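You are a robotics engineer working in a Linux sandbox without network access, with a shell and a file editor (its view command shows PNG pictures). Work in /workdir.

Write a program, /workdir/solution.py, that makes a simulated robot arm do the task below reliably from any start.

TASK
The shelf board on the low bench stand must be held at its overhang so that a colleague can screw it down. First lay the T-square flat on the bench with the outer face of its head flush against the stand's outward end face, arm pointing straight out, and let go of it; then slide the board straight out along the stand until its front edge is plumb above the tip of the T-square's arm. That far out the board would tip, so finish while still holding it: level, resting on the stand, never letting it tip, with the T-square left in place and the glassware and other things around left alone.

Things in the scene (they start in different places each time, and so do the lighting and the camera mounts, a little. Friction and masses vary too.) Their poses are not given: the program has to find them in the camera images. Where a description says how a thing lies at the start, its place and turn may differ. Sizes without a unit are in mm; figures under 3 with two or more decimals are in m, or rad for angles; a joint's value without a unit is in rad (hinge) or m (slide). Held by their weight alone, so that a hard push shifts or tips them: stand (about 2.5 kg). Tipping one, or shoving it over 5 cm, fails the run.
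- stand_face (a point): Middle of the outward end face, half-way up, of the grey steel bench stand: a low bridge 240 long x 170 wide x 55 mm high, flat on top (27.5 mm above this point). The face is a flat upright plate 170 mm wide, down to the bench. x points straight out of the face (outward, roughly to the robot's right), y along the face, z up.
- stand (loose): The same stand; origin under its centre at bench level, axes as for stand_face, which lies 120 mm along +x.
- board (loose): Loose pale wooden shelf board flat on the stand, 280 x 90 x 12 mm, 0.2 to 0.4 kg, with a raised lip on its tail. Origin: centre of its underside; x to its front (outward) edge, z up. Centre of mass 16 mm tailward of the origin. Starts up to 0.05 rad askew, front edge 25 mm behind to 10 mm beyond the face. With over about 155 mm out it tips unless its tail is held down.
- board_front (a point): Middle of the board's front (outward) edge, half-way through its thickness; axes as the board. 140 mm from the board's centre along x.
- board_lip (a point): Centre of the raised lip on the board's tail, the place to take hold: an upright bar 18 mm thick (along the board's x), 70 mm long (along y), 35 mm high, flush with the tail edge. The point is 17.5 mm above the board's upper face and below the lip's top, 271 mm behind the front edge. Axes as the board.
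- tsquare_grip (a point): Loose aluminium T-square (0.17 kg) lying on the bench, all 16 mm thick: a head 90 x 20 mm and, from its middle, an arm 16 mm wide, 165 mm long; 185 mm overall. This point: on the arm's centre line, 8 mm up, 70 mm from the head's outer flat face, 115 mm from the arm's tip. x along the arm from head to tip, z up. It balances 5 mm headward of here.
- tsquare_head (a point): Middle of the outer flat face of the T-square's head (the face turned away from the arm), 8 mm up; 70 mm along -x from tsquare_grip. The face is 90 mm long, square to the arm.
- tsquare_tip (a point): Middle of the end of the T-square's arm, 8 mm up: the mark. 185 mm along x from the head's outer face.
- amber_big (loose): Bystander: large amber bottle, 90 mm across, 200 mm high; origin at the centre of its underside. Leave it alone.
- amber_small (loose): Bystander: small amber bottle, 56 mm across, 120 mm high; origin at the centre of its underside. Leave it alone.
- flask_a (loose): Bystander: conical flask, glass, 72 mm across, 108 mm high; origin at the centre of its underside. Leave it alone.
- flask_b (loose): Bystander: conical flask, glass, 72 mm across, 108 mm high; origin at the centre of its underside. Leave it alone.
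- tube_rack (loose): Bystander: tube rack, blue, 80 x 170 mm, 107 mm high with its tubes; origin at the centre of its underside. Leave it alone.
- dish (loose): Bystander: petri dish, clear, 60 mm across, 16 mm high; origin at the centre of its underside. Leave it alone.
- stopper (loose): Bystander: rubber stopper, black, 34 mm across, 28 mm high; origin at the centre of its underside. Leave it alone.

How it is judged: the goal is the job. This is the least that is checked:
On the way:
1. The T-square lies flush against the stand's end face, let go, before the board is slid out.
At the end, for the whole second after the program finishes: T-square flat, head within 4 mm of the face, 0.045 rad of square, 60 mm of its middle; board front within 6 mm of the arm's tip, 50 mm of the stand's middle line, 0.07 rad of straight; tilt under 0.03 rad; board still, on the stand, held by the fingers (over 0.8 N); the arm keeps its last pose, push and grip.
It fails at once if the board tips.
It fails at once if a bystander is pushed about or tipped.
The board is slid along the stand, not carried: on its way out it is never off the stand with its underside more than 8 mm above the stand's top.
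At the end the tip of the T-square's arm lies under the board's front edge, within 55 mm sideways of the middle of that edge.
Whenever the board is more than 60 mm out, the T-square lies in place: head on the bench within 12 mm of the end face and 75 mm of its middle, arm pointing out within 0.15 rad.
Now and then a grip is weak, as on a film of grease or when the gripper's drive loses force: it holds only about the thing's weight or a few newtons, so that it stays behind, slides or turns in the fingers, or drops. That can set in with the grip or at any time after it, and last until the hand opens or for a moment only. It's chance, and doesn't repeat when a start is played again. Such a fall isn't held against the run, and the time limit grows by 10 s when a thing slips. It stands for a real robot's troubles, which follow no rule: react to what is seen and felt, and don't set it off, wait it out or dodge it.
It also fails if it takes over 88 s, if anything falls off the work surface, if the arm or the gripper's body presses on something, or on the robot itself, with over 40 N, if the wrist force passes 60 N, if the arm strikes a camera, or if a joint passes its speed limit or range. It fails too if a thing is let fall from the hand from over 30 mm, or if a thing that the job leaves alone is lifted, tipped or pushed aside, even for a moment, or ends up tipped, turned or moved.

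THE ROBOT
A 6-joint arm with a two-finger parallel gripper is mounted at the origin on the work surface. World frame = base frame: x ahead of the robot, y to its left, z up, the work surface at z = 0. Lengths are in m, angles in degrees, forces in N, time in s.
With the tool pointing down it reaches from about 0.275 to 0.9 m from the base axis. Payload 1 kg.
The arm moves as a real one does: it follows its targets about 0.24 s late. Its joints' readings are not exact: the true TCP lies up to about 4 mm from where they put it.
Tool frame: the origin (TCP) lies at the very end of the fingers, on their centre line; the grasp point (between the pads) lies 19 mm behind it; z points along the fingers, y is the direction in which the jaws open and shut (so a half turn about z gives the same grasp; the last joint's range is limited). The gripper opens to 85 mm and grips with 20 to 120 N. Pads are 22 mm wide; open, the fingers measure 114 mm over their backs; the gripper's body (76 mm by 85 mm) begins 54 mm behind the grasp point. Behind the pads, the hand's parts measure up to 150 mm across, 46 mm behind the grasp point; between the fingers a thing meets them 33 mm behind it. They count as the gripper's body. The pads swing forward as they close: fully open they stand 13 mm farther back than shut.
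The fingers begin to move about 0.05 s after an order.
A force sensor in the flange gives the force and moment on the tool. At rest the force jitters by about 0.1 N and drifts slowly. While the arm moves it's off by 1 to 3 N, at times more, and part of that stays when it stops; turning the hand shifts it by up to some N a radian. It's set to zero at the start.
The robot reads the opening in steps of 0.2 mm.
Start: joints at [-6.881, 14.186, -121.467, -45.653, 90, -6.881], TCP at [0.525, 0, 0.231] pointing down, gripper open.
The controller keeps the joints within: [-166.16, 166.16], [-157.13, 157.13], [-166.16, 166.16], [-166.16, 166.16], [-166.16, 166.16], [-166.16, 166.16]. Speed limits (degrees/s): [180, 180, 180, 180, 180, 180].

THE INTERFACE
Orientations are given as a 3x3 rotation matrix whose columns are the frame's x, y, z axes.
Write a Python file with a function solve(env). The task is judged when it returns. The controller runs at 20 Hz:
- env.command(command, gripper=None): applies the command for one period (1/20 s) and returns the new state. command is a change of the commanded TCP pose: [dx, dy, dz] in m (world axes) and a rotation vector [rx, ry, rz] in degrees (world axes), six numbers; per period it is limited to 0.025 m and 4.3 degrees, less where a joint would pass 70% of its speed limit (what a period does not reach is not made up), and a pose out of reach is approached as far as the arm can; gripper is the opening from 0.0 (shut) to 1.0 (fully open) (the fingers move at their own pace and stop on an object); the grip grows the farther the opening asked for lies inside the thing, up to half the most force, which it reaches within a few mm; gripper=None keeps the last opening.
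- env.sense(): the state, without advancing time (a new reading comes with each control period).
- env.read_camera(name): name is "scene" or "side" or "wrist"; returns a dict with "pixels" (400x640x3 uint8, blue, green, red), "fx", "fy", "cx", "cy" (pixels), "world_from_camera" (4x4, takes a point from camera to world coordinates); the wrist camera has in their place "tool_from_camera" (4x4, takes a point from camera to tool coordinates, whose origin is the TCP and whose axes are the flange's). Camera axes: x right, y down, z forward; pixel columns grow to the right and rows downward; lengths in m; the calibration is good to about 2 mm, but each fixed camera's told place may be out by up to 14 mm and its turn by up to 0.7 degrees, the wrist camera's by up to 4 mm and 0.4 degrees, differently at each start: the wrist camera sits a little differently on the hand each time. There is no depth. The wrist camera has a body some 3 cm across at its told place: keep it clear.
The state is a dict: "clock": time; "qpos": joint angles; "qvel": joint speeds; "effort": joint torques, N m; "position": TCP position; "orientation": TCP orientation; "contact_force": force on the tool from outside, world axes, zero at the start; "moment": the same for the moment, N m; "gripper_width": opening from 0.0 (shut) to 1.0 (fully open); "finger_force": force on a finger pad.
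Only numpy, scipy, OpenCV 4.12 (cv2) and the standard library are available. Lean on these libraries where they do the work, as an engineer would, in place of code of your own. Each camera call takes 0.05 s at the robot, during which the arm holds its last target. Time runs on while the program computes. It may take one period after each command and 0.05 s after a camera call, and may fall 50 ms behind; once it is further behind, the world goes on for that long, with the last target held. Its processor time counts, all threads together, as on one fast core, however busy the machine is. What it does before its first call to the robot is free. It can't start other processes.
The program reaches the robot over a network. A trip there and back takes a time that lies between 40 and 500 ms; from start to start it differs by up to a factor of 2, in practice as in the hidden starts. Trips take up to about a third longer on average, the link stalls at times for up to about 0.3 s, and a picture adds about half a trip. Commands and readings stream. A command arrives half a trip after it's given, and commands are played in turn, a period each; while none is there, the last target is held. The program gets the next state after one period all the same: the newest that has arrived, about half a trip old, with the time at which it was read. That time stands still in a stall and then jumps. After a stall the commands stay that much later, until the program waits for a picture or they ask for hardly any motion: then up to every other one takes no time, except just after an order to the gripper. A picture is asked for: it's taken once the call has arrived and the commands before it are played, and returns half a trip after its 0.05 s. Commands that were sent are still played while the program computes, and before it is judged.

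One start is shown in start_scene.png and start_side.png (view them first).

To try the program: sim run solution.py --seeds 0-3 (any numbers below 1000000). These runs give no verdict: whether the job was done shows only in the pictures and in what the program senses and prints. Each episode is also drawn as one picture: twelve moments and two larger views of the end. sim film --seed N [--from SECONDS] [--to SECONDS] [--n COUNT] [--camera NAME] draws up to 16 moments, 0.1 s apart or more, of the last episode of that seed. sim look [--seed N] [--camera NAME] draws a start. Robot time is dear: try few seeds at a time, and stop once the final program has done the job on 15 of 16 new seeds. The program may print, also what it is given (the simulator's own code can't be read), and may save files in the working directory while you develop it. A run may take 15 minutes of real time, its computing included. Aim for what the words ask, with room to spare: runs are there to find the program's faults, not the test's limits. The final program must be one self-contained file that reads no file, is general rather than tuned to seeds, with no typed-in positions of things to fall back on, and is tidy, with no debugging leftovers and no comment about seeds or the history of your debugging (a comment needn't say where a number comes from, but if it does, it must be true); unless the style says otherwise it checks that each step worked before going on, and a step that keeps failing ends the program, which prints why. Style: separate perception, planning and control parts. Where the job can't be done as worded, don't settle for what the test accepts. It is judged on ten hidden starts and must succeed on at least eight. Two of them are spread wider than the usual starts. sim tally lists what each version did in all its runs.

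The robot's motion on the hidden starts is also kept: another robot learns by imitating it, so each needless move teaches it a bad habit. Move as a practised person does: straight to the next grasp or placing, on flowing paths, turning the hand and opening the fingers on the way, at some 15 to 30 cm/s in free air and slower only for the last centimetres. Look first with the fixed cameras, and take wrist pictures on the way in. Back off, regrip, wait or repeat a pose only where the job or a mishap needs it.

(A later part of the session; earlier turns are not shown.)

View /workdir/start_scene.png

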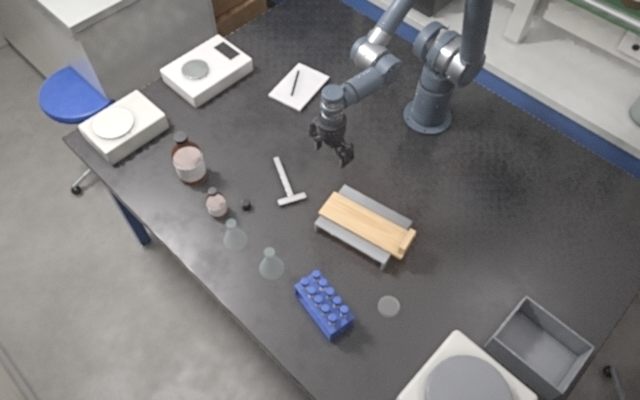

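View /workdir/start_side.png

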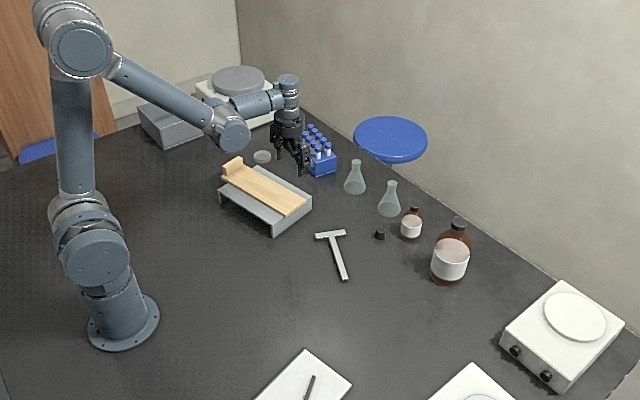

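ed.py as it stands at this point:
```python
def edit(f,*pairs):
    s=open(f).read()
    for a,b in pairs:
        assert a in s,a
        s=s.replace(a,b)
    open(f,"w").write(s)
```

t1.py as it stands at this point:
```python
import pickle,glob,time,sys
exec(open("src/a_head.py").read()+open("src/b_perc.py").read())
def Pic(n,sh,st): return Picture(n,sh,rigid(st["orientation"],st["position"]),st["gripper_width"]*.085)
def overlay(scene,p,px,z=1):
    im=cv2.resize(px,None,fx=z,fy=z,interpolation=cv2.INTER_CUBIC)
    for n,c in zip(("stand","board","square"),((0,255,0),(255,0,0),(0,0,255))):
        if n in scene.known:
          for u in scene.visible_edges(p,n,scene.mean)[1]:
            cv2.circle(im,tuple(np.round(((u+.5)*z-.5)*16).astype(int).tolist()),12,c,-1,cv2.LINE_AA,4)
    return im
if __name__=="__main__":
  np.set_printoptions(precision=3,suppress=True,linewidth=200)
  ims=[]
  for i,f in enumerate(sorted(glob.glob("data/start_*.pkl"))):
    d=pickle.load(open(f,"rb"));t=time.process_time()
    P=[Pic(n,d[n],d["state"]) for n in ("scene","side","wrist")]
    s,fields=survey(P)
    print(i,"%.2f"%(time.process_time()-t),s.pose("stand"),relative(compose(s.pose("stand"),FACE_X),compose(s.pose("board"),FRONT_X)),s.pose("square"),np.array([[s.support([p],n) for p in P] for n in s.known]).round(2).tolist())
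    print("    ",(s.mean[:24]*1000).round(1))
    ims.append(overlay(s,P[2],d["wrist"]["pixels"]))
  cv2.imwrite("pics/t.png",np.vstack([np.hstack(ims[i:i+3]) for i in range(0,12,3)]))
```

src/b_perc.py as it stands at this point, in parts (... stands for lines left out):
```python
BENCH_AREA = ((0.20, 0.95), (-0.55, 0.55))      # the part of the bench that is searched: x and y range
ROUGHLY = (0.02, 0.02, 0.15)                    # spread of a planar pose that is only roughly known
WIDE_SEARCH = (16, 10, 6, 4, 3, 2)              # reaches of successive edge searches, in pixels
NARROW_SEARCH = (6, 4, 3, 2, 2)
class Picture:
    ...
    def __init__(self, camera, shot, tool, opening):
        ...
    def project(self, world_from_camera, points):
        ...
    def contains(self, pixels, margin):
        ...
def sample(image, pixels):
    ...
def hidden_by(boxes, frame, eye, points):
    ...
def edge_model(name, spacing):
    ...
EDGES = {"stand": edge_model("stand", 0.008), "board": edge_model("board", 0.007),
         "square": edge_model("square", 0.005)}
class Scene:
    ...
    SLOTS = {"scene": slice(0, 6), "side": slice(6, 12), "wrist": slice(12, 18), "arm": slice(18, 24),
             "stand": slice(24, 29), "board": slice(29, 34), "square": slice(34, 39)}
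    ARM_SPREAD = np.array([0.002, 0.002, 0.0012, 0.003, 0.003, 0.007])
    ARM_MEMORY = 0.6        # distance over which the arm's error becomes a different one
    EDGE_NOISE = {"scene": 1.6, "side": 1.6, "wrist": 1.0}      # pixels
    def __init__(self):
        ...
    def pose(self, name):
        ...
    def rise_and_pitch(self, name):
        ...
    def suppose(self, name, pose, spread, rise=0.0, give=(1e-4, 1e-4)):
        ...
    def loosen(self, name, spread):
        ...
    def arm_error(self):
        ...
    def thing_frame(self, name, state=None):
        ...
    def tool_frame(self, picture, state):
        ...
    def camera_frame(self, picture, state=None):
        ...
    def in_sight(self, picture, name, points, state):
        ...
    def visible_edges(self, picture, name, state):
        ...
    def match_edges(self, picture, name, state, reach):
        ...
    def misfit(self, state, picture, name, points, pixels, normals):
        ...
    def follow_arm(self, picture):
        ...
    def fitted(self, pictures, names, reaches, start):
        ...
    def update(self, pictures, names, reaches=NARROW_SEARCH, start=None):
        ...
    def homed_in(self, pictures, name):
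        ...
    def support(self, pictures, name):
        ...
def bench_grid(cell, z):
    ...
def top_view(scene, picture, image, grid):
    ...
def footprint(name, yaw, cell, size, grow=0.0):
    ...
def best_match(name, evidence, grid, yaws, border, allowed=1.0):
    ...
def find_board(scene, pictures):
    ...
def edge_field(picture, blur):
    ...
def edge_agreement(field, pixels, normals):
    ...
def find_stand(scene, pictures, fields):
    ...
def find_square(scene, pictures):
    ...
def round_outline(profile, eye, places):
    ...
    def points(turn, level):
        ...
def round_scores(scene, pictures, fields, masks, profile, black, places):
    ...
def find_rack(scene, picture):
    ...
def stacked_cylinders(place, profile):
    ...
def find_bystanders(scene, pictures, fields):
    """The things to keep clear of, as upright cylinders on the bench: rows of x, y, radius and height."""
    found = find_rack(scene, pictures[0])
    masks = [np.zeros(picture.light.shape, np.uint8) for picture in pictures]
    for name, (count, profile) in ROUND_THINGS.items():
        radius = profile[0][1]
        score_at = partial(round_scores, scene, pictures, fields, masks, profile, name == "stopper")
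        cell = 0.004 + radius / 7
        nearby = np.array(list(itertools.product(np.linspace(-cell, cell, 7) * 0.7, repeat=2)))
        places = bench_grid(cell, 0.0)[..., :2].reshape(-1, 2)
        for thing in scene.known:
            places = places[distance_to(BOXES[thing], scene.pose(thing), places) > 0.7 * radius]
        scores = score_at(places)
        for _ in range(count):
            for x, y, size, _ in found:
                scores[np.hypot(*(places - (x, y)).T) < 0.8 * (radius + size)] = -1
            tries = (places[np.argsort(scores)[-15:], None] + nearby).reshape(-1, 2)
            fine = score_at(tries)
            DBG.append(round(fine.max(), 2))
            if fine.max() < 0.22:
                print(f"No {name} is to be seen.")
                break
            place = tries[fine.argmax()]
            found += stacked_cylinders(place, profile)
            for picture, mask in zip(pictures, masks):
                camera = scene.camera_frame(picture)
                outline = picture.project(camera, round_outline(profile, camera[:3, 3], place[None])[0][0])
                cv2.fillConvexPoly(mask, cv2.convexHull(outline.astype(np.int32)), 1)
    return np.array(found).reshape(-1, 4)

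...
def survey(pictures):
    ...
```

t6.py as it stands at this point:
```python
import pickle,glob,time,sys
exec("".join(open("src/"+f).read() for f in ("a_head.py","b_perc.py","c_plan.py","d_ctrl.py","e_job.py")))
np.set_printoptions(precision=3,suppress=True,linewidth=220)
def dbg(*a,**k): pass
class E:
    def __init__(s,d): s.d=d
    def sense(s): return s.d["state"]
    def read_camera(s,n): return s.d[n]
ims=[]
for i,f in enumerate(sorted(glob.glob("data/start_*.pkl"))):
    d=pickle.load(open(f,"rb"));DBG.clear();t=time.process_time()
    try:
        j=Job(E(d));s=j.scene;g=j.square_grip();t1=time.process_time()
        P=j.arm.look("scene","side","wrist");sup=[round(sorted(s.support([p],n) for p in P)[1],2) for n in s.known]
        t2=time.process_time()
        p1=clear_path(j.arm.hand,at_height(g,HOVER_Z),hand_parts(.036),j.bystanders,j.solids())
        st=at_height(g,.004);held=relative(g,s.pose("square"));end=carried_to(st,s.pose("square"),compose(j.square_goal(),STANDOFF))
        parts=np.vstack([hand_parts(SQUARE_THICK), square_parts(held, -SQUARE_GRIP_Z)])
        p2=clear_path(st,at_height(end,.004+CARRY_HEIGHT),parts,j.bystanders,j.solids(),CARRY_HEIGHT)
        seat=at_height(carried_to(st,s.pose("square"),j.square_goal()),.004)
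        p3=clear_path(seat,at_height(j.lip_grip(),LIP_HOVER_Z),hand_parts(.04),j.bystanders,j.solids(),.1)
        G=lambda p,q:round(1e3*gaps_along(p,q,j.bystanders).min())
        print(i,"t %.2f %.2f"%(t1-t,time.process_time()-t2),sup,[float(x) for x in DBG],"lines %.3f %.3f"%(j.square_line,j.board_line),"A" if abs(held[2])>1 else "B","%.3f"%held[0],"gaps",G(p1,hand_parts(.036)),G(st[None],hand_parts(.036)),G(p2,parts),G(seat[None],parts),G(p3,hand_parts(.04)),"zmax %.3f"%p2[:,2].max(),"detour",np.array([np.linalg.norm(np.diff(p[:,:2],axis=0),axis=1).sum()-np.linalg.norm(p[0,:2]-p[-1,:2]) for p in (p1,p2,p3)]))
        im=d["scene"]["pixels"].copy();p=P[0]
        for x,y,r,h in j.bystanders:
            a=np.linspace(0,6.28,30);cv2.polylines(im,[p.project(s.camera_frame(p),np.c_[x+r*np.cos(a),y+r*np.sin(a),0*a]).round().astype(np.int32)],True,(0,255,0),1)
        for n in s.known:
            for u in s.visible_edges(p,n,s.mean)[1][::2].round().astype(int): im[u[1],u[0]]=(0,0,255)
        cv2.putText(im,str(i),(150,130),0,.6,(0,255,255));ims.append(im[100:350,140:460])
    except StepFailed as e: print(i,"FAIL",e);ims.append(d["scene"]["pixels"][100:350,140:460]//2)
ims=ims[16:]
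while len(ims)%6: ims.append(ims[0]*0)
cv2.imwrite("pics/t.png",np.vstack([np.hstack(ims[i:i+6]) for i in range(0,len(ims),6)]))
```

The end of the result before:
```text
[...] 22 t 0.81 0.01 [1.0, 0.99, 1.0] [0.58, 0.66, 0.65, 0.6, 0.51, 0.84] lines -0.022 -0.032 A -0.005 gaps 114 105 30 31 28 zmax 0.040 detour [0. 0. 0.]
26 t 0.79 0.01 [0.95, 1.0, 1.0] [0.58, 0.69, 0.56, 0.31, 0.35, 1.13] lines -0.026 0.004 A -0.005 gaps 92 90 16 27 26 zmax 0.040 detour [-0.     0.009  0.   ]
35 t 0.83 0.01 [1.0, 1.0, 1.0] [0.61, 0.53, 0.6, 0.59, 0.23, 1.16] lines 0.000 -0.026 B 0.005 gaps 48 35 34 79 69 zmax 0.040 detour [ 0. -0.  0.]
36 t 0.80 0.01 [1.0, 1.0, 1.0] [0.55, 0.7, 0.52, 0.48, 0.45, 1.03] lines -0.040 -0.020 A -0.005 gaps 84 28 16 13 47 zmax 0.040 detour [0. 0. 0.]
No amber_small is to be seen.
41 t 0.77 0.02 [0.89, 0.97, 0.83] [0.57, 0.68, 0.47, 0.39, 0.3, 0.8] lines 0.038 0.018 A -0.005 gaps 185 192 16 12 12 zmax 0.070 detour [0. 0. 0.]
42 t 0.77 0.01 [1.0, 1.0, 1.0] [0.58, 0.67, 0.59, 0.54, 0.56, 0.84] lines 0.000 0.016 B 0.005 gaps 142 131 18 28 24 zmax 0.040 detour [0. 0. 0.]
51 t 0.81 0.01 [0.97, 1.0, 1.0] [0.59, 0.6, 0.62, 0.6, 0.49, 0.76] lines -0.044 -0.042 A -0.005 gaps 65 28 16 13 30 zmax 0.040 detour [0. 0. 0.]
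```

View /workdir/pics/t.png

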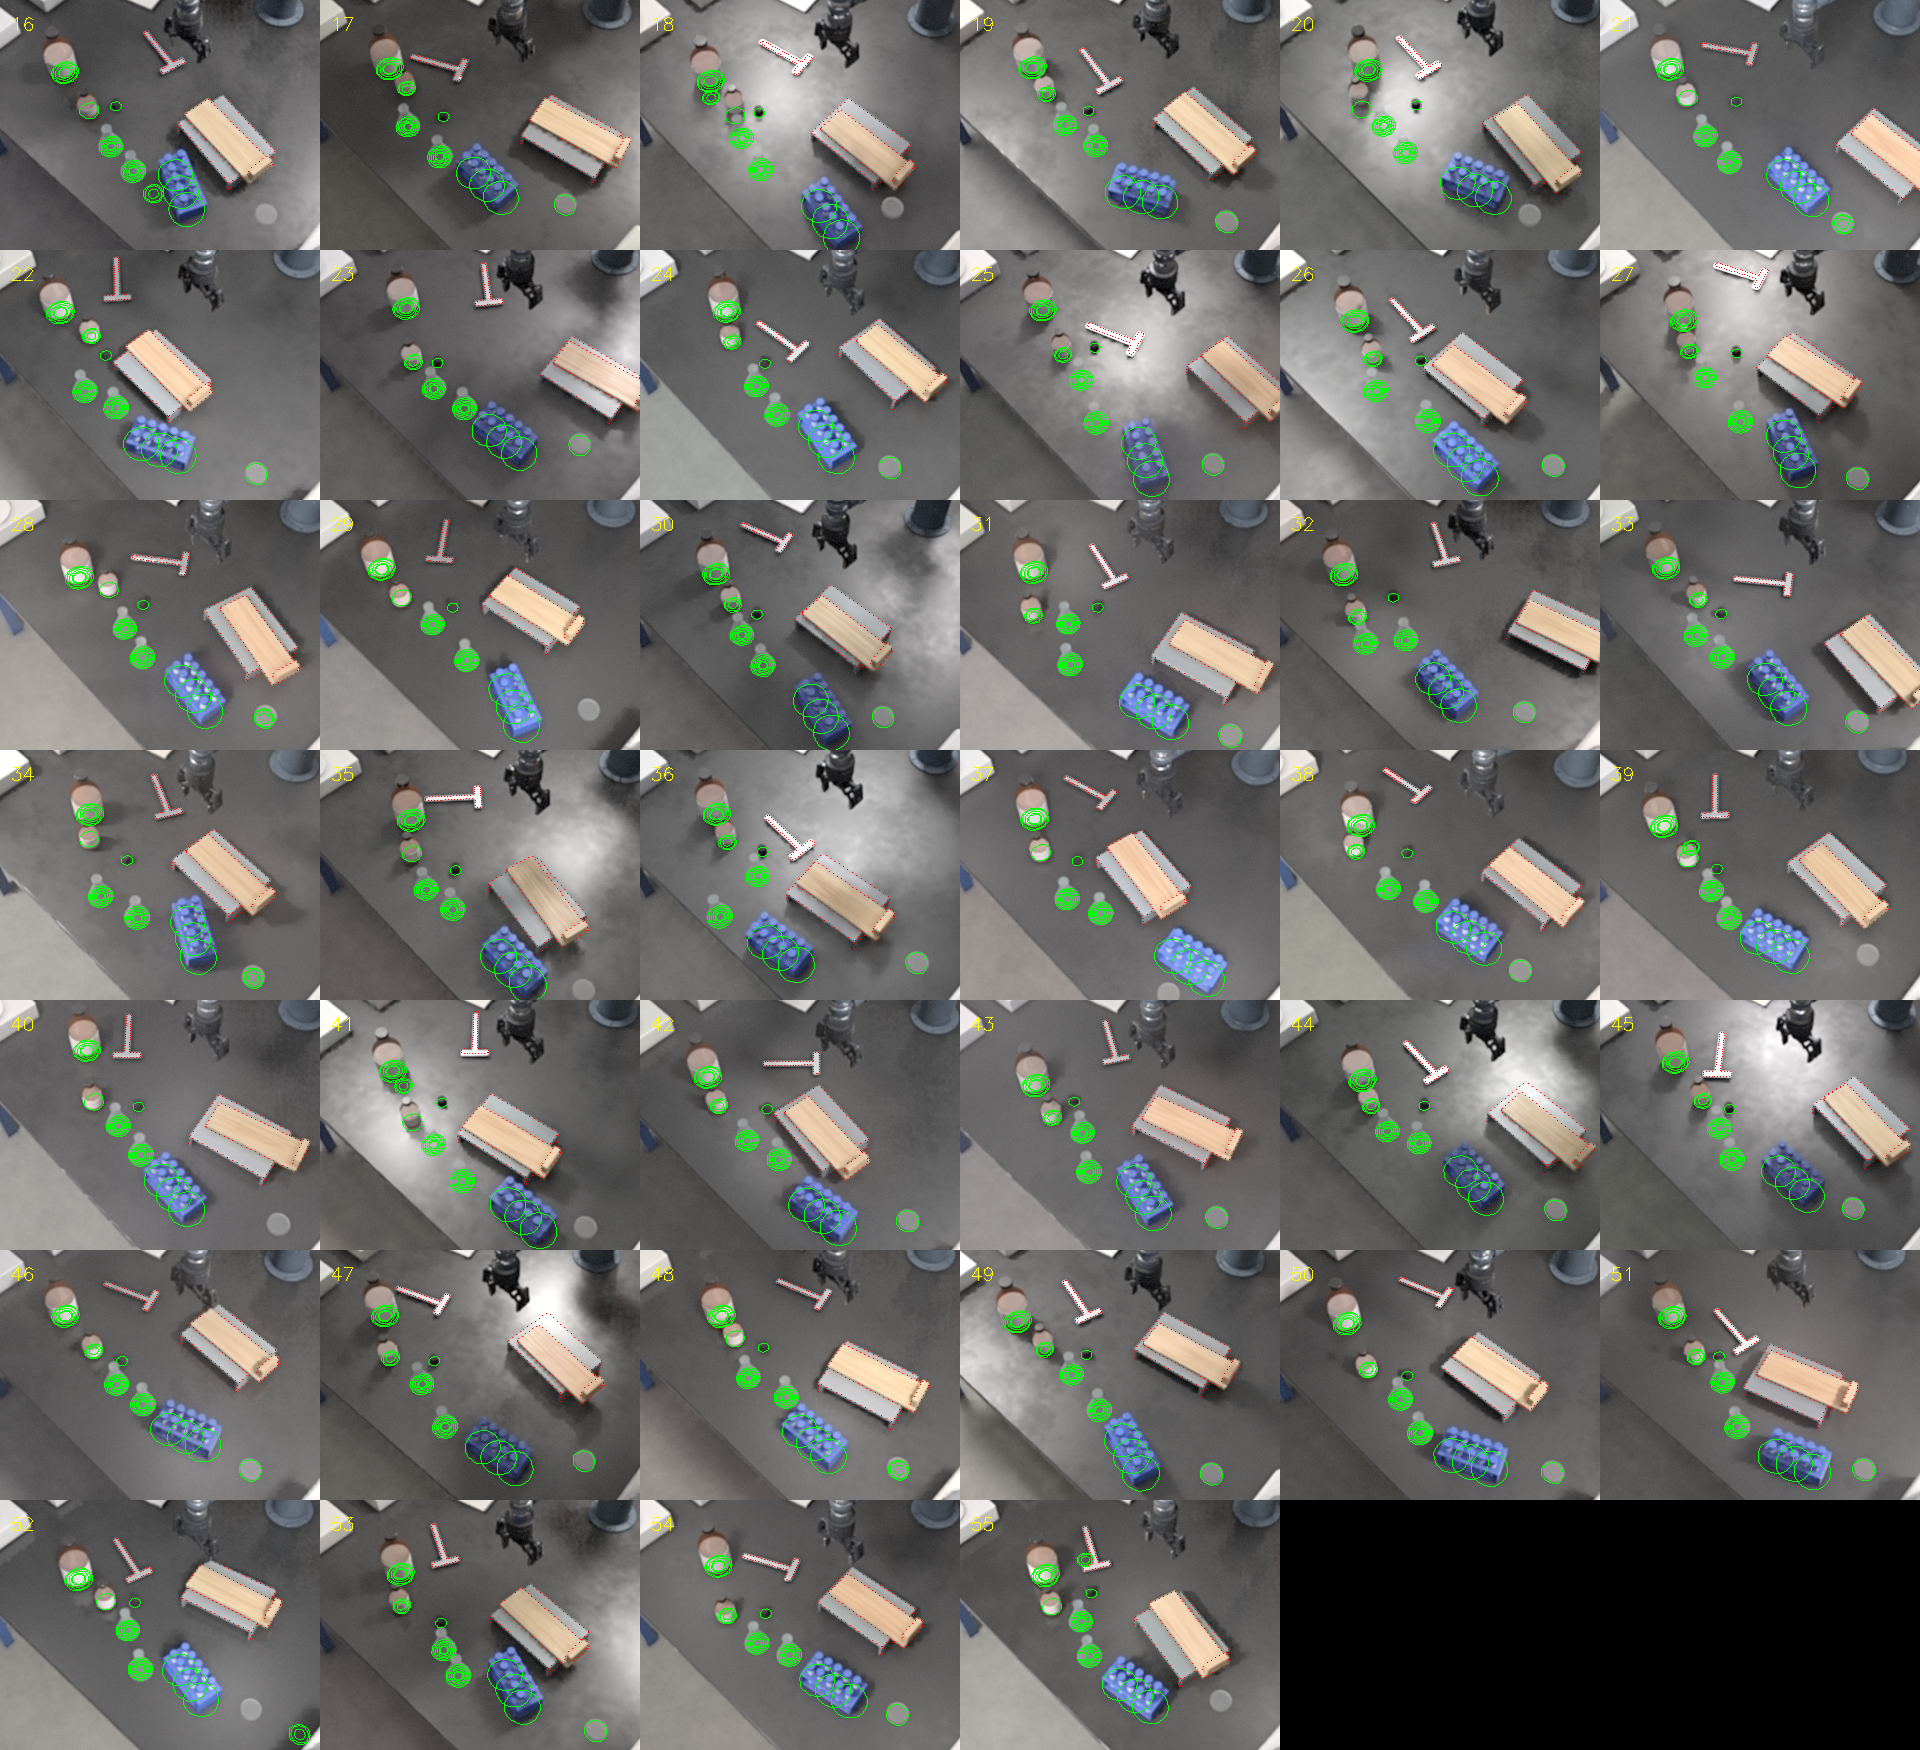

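```bash
cd /workdir; python3 - <<'E'
from ed import edit
s=open("src/a_head.py").read()
import re
L={k:re.search(r'    "%s": \(\d.*\n'%k,s).group(0) for k in ("dish","flask","amber_small")}
for k in L: s=s.replace(L[k],"")
s=s.replace('    "stopper"',L["amber_small"]+L["dish"]+L["flask"]+'    "stopper"')
open("src/a_head.py","w").write(s)
edit("src/b_perc.py",('''    for name, (count, profile) in ROUND''','''
    def mask_out(points):
        for picture, mask in zip(pictures, masks):
            camera = scene.camera_frame(picture)
            pixels = picture.project(camera, points(camera[:3, 3]))
            cv2.fillConvexPoly(mask, cv2.convexHull(pixels.round().astype(np.int32)), 1)

    for thing in scene.known:
        for low, high in BOXES[thing]:
            corners = np.array(list(itertools.product(*zip(np.subtract(low, 0.004), np.add(high, 0.004)))))
            mask_out(lambda eye: apply(scene.thing_frame(thing), corners))
    for name, (count, profile) in ROUND'''),
('''            for picture, mask in zip(pictures, masks):
                camera = scene.camera_frame(picture)
                outline = picture.project(camera, round_outline(profile, camera[:3, 3], place[None])[0][0])
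                cv2.fillConvexPoly(mask, cv2.convexHull(outline.astype(np.int32)), 1)
''','''            mask_out(lambda eye: round_outline(profile, eye, place[None])[0][0])
'''),("fine.max() < 0.22","fine.max() < 0.25"))
edit("t6.py",("ims=ims[16:]\n",""),("i+6]) for i in range(0,len(ims),6)","i+7]) for i in range(0,len(ims),7)"),("%6","%7"),("ims.append(im[100:350,140:460])","ims.append(im[110:340,150:430])"),("[100:350,140:460]","[110:340,150:430]"))
E
OMP_NUM_THREADS=1 python3 t6.py | cut -c1-150
```

View /workdir/pics/t.png

```text
0 t 0.77 0.01 [0.97, 1.0, 1.0] [0.62, 0.51, 0.62, 0.67, 0.59, 0.98] lines -0.036 -0.006 A -0.005 gaps 166 186 23 23 35 zmax 0.040 detour [0. 0. 0.]
1 t 0.77 0.01 [0.97, 1.0, 1.0] [0.62, 0.51, 0.7, 0.65, 0.61, 0.75] lines 0.000 0.020 A -0.005 gaps 126 126 62 69 57 zmax 0.040 detour [0. 0. 0.]
2 t 0.78 0.01 [0.9, 0.99, 1.0] [0.57, 0.51, 0.59, 0.61, 0.59, 0.99] lines 0.000 0.000 A -0.005 gaps 120 105 101 173 128 zmax 0.040 detour [0. 0. 0.]
3 t 0.76 0.01 [0.97, 1.0, 1.0] [0.58, 0.51, 0.55, 0.45, 0.45, 0.9] lines 0.000 -0.008 A -0.005 gaps 134 134 94 94 83 zmax 0.040 detour [-0.  0.  0.]
4 t 0.78 0.01 [0.89, 1.0, 1.0] [0.58, 0.5, 0.57, 0.65, 0.64, 1.04] lines 0.000 -0.010 A -0.005 gaps 45 45 47 141 121 zmax 0.040 detour [0. 0. 0.]
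5 t 0.79 0.01 [0.9, 0.97, 1.0] [0.6, 0.45, 0.7, 0.61, 0.6, 0.94] lines 0.000 -0.010 A -0.005 gaps 106 106 82 140 131 zmax 0.040 detour [-0.  0.  0.]
6 t 0.77 0.01 [1.0, 1.0, 1.0] [0.58, 0.54, 0.66, 0.67, 0.67, 0.91] lines -0.030 0.000 B 0.005 gaps 137 137 16 28 21 zmax 0.040 detour [0. 0. 0.]
7 t 0.76 0.01 [0.89, 1.0, 1.0] [0.66, 0.48, 0.74, 0.49, 0.41, 1.02] lines 0.000 0.018 A -0.005 gaps 124 122 63 181 136 zmax 0.040 detour [ 0. -0.  0.]
8 t 0.76 0.01 [0.91, 0.99, 1.0] [0.51, 0.45, 0.71, 0.48, 0.48, 0.99] lines 0.000 -0.006 A -0.005 gaps 140 140 89 100 118 zmax 0.040 detour [0. 0. 0.]
9 t 0.76 0.01 [1.0, 0.94, 1.0] [0.53, 0.54, 0.67, 0.64, 0.6, 0.93] lines -0.008 0.022 A -0.005 gaps 80 75 23 27 73 zmax 0.040 detour [0. 0. 0.]
10 t 0.79 0.01 [0.93, 0.97, 1.0] [0.63, 0.56, 0.64, 0.62, 0.58, 0.98] lines 0.000 -0.012 A -0.005 gaps 125 119 85 166 155 zmax 0.040 detour [0. 0. 0.]
11 t 0.81 0.01 [0.9, 0.98, 1.0] [0.64, 0.49, 0.73, 0.62, 0.61, 0.88] lines 0.000 0.010 A -0.005 gaps 187 208 183 226 172 zmax 0.040 detour [0. 0. 0.]
12 t 0.78 0.01 [0.98, 0.97, 1.0] [0.51, 0.43, 0.69, 0.6, 0.49, 0.91] lines 0.000 -0.016 A -0.005 gaps 45 45 26 66 56 zmax 0.040 detour [0. 0. 0.]
13 t 0.77 0.01 [0.98, 1.0, 1.0] [0.56, 0.48, 0.6, 0.63, 0.58, 0.96] lines 0.000 0.010 A -0.005 gaps 74 74 30 113 104 zmax 0.040 detour [-0.  0.  0.]
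14 t 0.74 0.03 [0.98, 0.98, 1.0] [0.54, 0.49, 0.68, 0.54, 0.53, 1.04] lines 0.040 0.010 A -0.005 gaps 84 57 18 21 36 zmax 0.070 detour [0. 0. 0.]
15 t 0.73 0.01 [0.9, 1.0, 1.0] [0.56, 0.42, 0.75, 0.58, 0.57, 1.01] lines 0.000 -0.016 A -0.005 gaps 87 72 69 225 190 zmax 0.040 detour [-0.  0.  0.]
No flask is to be seen.
16 t 0.73 0.00 [0.95, 0.97, 1.0] [0.61, 0.52, 0.51, 0.64, 0.24, 1.06] lines 0.000 0.010 A -0.005 gaps 174 177 140 123 92 zmax 0.040 detour [-0.  0.  0
17 t 0.73 0.01 [1.0, 1.0, 1.0] [0.58, 0.57, 0.71, 0.69, 0.66, 0.94] lines 0.000 -0.014 A -0.005 gaps 71 71 30 128 134 zmax 0.040 detour [-0.  0.  0.]
18 t 0.77 0.01 [1.0, 0.98, 1.0] [0.57, 0.38, 0.64, 0.37, 0.37, 1.02] lines 0.000 0.014 A -0.005 gaps 159 161 93 94 113 zmax 0.040 detour [0. 0. 0.]
19 t 0.74 0.01 [0.89, 0.98, 1.0] [0.57, 0.44, 0.7, 0.56, 0.51, 1.01] lines 0.000 0.000 A -0.005 gaps 91 76 46 165 152 zmax 0.040 detour [-0. -0.  0.]
20 t 0.73 0.01 [0.9, 0.99, 1.0] [0.63, 0.33, 0.52, 0.45, 0.4, 1.09] lines 0.000 0.008 A -0.005 gaps 76 76 63 170 104 zmax 0.040 detour [-0.  0.  0.]
21 t 0.73 0.01 [1.0, 1.0, 1.0] [0.53, 0.51, 0.57, 0.37, 0.37, 1.05] lines 0.000 -0.012 A -0.005 gaps 120 123 86 150 141 zmax 0.040 detour [-0.  0.  0.
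22 t 0.72 0.00 [1.0, 0.99, 1.0] [0.58, 0.51, 0.66, 0.65, 0.62, 0.84] lines -0.022 -0.032 A -0.005 gaps 114 105 30 31 28 zmax 0.040 detour [0. 0. 0.]
23 t 0.72 0.01 [1.0, 1.0, 1.0] [0.59, 0.49, 0.69, 0.69, 0.69, 0.96] lines 0.000 -0.012 A -0.005 gaps 181 181 186 204 195 zmax 0.040 detour [0. 0. 0.]
24 t 0.72 0.01 [0.99, 1.0, 1.0] [0.58, 0.46, 0.7, 0.54, 0.51, 1.17] lines 0.000 -0.012 A -0.005 gaps 84 28 32 222 210 zmax 0.040 detour [0. 0. 0.]
25 t 0.73 0.01 [0.98, 1.0, 1.0] [0.52, 0.39, 0.66, 0.49, 0.44, 1.02] lines 0.000 -0.014 A -0.005 gaps 84 29 34 230 212 zmax 0.040 detour [-0.  0.  0.]
26 t 0.72 0.01 [0.95, 1.0, 1.0] [0.58, 0.37, 0.69, 0.56, 0.38, 1.13] lines -0.024 0.006 A -0.005 gaps 91 90 16 26 25 zmax 0.040 detour [-0.    0.01  0
27 t 0.73 0.01 [0.97, 1.0, 1.0] [0.52, 0.43, 0.78, 0.51, 0.46, 1.04] lines 0.000 -0.008 A -0.005 gaps 172 183 26 28 28 zmax 0.040 detour [0. 0. 0.]
28 t 0.73 0.01 [0.9, 0.99, 1.0] [0.65, 0.54, 0.75, 0.41, 0.39, 0.93] lines 0.000 -0.004 A -0.005 gaps 119 108 107 173 153 zmax 0.040 detour [0. 0. 0.]
29 t 0.74 0.01 [0.97, 1.0, 1.0] [0.59, 0.51, 0.57, 0.55, 0.4, 0.86] lines -0.040 -0.010 A -0.005 gaps 118 118 25 24 30 zmax 0.040 detour [0. 0. 0.]
30 t 0.73 0.01 [0.97, 1.0, 1.0] [0.59, 0.51, 0.75, 0.67, 0.65, 1.06] lines 0.000 0.016 A -0.005 gaps 135 136 92 83 73 zmax 0.040 detour [-0.  0.  0.]
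31 t 0.75 0.02 [0.9, 1.0, 1.0] [0.64, 0.45, 0.72, 0.5, 0.45, 1.06] lines 0.000 -0.016 A -0.005 gaps 95 84 17 42 105 zmax 0.070 detour [-0.  0.  0.]
32 t 0.73 0.01 [0.97, 1.0, 1.0] [0.59, 0.44, 0.65, 0.57, 0.51, 1.15] lines 0.000 0.004 A -0.005 gaps 172 175 152 204 201 zmax 0.040 detour [0. 0. 0.]
33 t 0.76 0.01 [0.9, 0.99, 1.0] [0.62, 0.56, 0.69, 0.58, 0.58, 1.01] lines 0.000 -0.012 A -0.005 gaps 144 129 99 177 170 zmax 0.040 detour [-0. -0.  0
34 t 0.76 0.01 [0.99, 0.99, 1.0] [0.58, 0.46, 0.56, 0.63, 0.63, 0.89] lines 0.000 -0.010 A -0.005 gaps 148 148 109 115 97 zmax 0.040 detour [-0.  0.  
35 t 0.74 0.01 [1.0, 1.0, 1.0] [0.61, 0.44, 0.59, 0.6, 0.59, 1.16] lines 0.000 -0.026 B 0.005 gaps 48 35 34 79 69 zmax 0.040 detour [ 0. -0.  0.]
36 t 0.74 0.01 [1.0, 1.0, 1.0] [0.55, 0.45, 0.71, 0.52, 0.48, 1.03] lines -0.040 -0.020 A -0.005 gaps 84 28 16 13 47 zmax 0.040 detour [0. 0. 0.]
37 t 0.73 0.01 [0.97, 1.0, 1.0] [0.55, 0.49, 0.44, 0.46, 0.43, 1.07] lines 0.000 -0.006 A -0.005 gaps 119 113 59 62 48 zmax 0.040 detour [-0.  0.  0.]
38 t 0.74 0.01 [0.94, 0.99, 1.0] [0.54, 0.45, 0.65, 0.45, 0.43, 0.98] lines 0.000 0.008 A -0.005 gaps 118 119 117 155 143 zmax 0.040 detour [0. 0. 0.]
39 t 0.75 0.01 [0.9, 1.0, 1.0] [0.6, 0.54, 0.71, 0.42, 0.41, 1.1] lines 0.000 0.008 A -0.005 gaps 89 89 77 197 159 zmax 0.040 detour [ 0. -0.  0.]
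40 t 0.74 0.01 [0.98, 1.0, 1.0] [0.59, 0.46, 0.54, 0.56, 0.54, 1.14] lines 0.000 -0.010 A -0.005 gaps 37 37 29 33 98 zmax 0.040 detour [0. 0. 0.]
41 t 0.72 0.02 [0.89, 0.97, 0.83] [0.57, 0.5, 0.62, 0.47, 0.37, 0.8] lines 0.038 0.008 A -0.005 gaps 185 192 16 12 12 zmax 0.070 detour [0. 0. 0.]
42 t 0.72 0.01 [1.0, 1.0, 1.0] [0.58, 0.56, 0.67, 0.59, 0.57, 0.84] lines 0.000 0.016 B 0.005 gaps 142 131 17 28 24 zmax 0.040 detour [0. 0. 0.]
43 t 0.73 0.01 [0.99, 1.0, 1.0] [0.6, 0.45, 0.7, 0.58, 0.58, 0.94] lines 0.000 0.008 A -0.005 gaps 168 181 51 60 82 zmax 0.040 detour [0. 0. 0.]
44 t 0.72 0.01 [0.93, 1.0, 1.0] [0.53, 0.46, 0.77, 0.59, 0.57, 0.95] lines 0.000 0.006 A -0.005 gaps 102 94 53 159 150 zmax 0.040 detour [0. 0. 0.]
45 t 0.72 0.01 [0.89, 1.0, 1.0] [0.55, 0.43, 0.77, 0.49, 0.49, 0.87] lines 0.000 0.004 A -0.005 gaps 47 47 49 212 177 zmax 0.040 detour [ 0. -0.  0.]
46 t 0.72 0.01 [0.97, 0.99, 1.0] [0.56, 0.49, 0.61, 0.66, 0.62, 0.75] lines 0.000 -0.004 A -0.005 gaps 150 155 125 202 190 zmax 0.040 detour [ 0. -0. 
47 t 0.72 0.01 [0.97, 0.99, 1.0] [0.6, 0.45, 0.76, 0.62, 0.62, 0.9] lines 0.000 0.018 A -0.005 gaps 62 62 56 229 209 zmax 0.040 detour [0. 0. 0.]
48 t 0.72 0.01 [0.97, 0.99, 1.0] [0.52, 0.57, 0.6, 0.63, 0.58, 1.05] lines 0.000 -0.018 A -0.005 gaps 172 178 20 38 57 zmax 0.040 detour [0. 0. 0.]
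49 t 0.72 0.01 [0.98, 0.98, 1.0] [0.57, 0.47, 0.71, 0.6, 0.6, 1.09] lines 0.000 0.012 A -0.005 gaps 115 115 71 111 100 zmax 0.040 detour [ 0. -0.  0.]
50 t 0.73 0.01 [0.97, 0.99, 1.0] [0.62, 0.51, 0.66, 0.65, 0.64, 0.9] lines 0.000 -0.004 A -0.005 gaps 203 203 97 93 81 zmax 0.040 detour [ 0. -0.  0.]
51 t 0.74 0.01 [0.97, 1.0, 1.0] [0.59, 0.49, 0.65, 0.62, 0.61, 0.76] lines -0.044 -0.042 A -0.005 gaps 65 28 16 13 30 zmax 0.040 detour [0. 0. 0.]
52 t 0.75 0.01 [0.97, 0.99, 1.0] [0.56, 0.47, 0.46, 0.44, 0.42, 0.95] lines 0.000 -0.002 A -0.005 gaps 80 80 42 101 91 zmax 0.040 detour [0. 0. 0.]
53 t 0.74 0.01 [0.98, 1.0, 1.0] [0.56, 0.47, 0.59, 0.65, 0.62, 1.08] lines 0.000 -0.004 A -0.005 gaps 61 61 59 136 92 zmax 0.040 detour [0. 0. 0.]
54 t 0.75 0.01 [0.98, 1.0, 1.0] [0.65, 0.42, 0.7, 0.57, 0.53, 1.06] lines 0.000 -0.004 A -0.005 gaps 106 106 38 141 129 zmax 0.040 detour [ 0. -0.  0.
55 t 0.76 0.01 [0.99, 1.0, 1.0] [0.58, 0.45, 0.55, 0.57, 0.59, 0.94] lines 0.000 -0.020 A -0.005 gaps 73 73 25 109 112 zmax 0.040 detour [0. 0. 0.]
```

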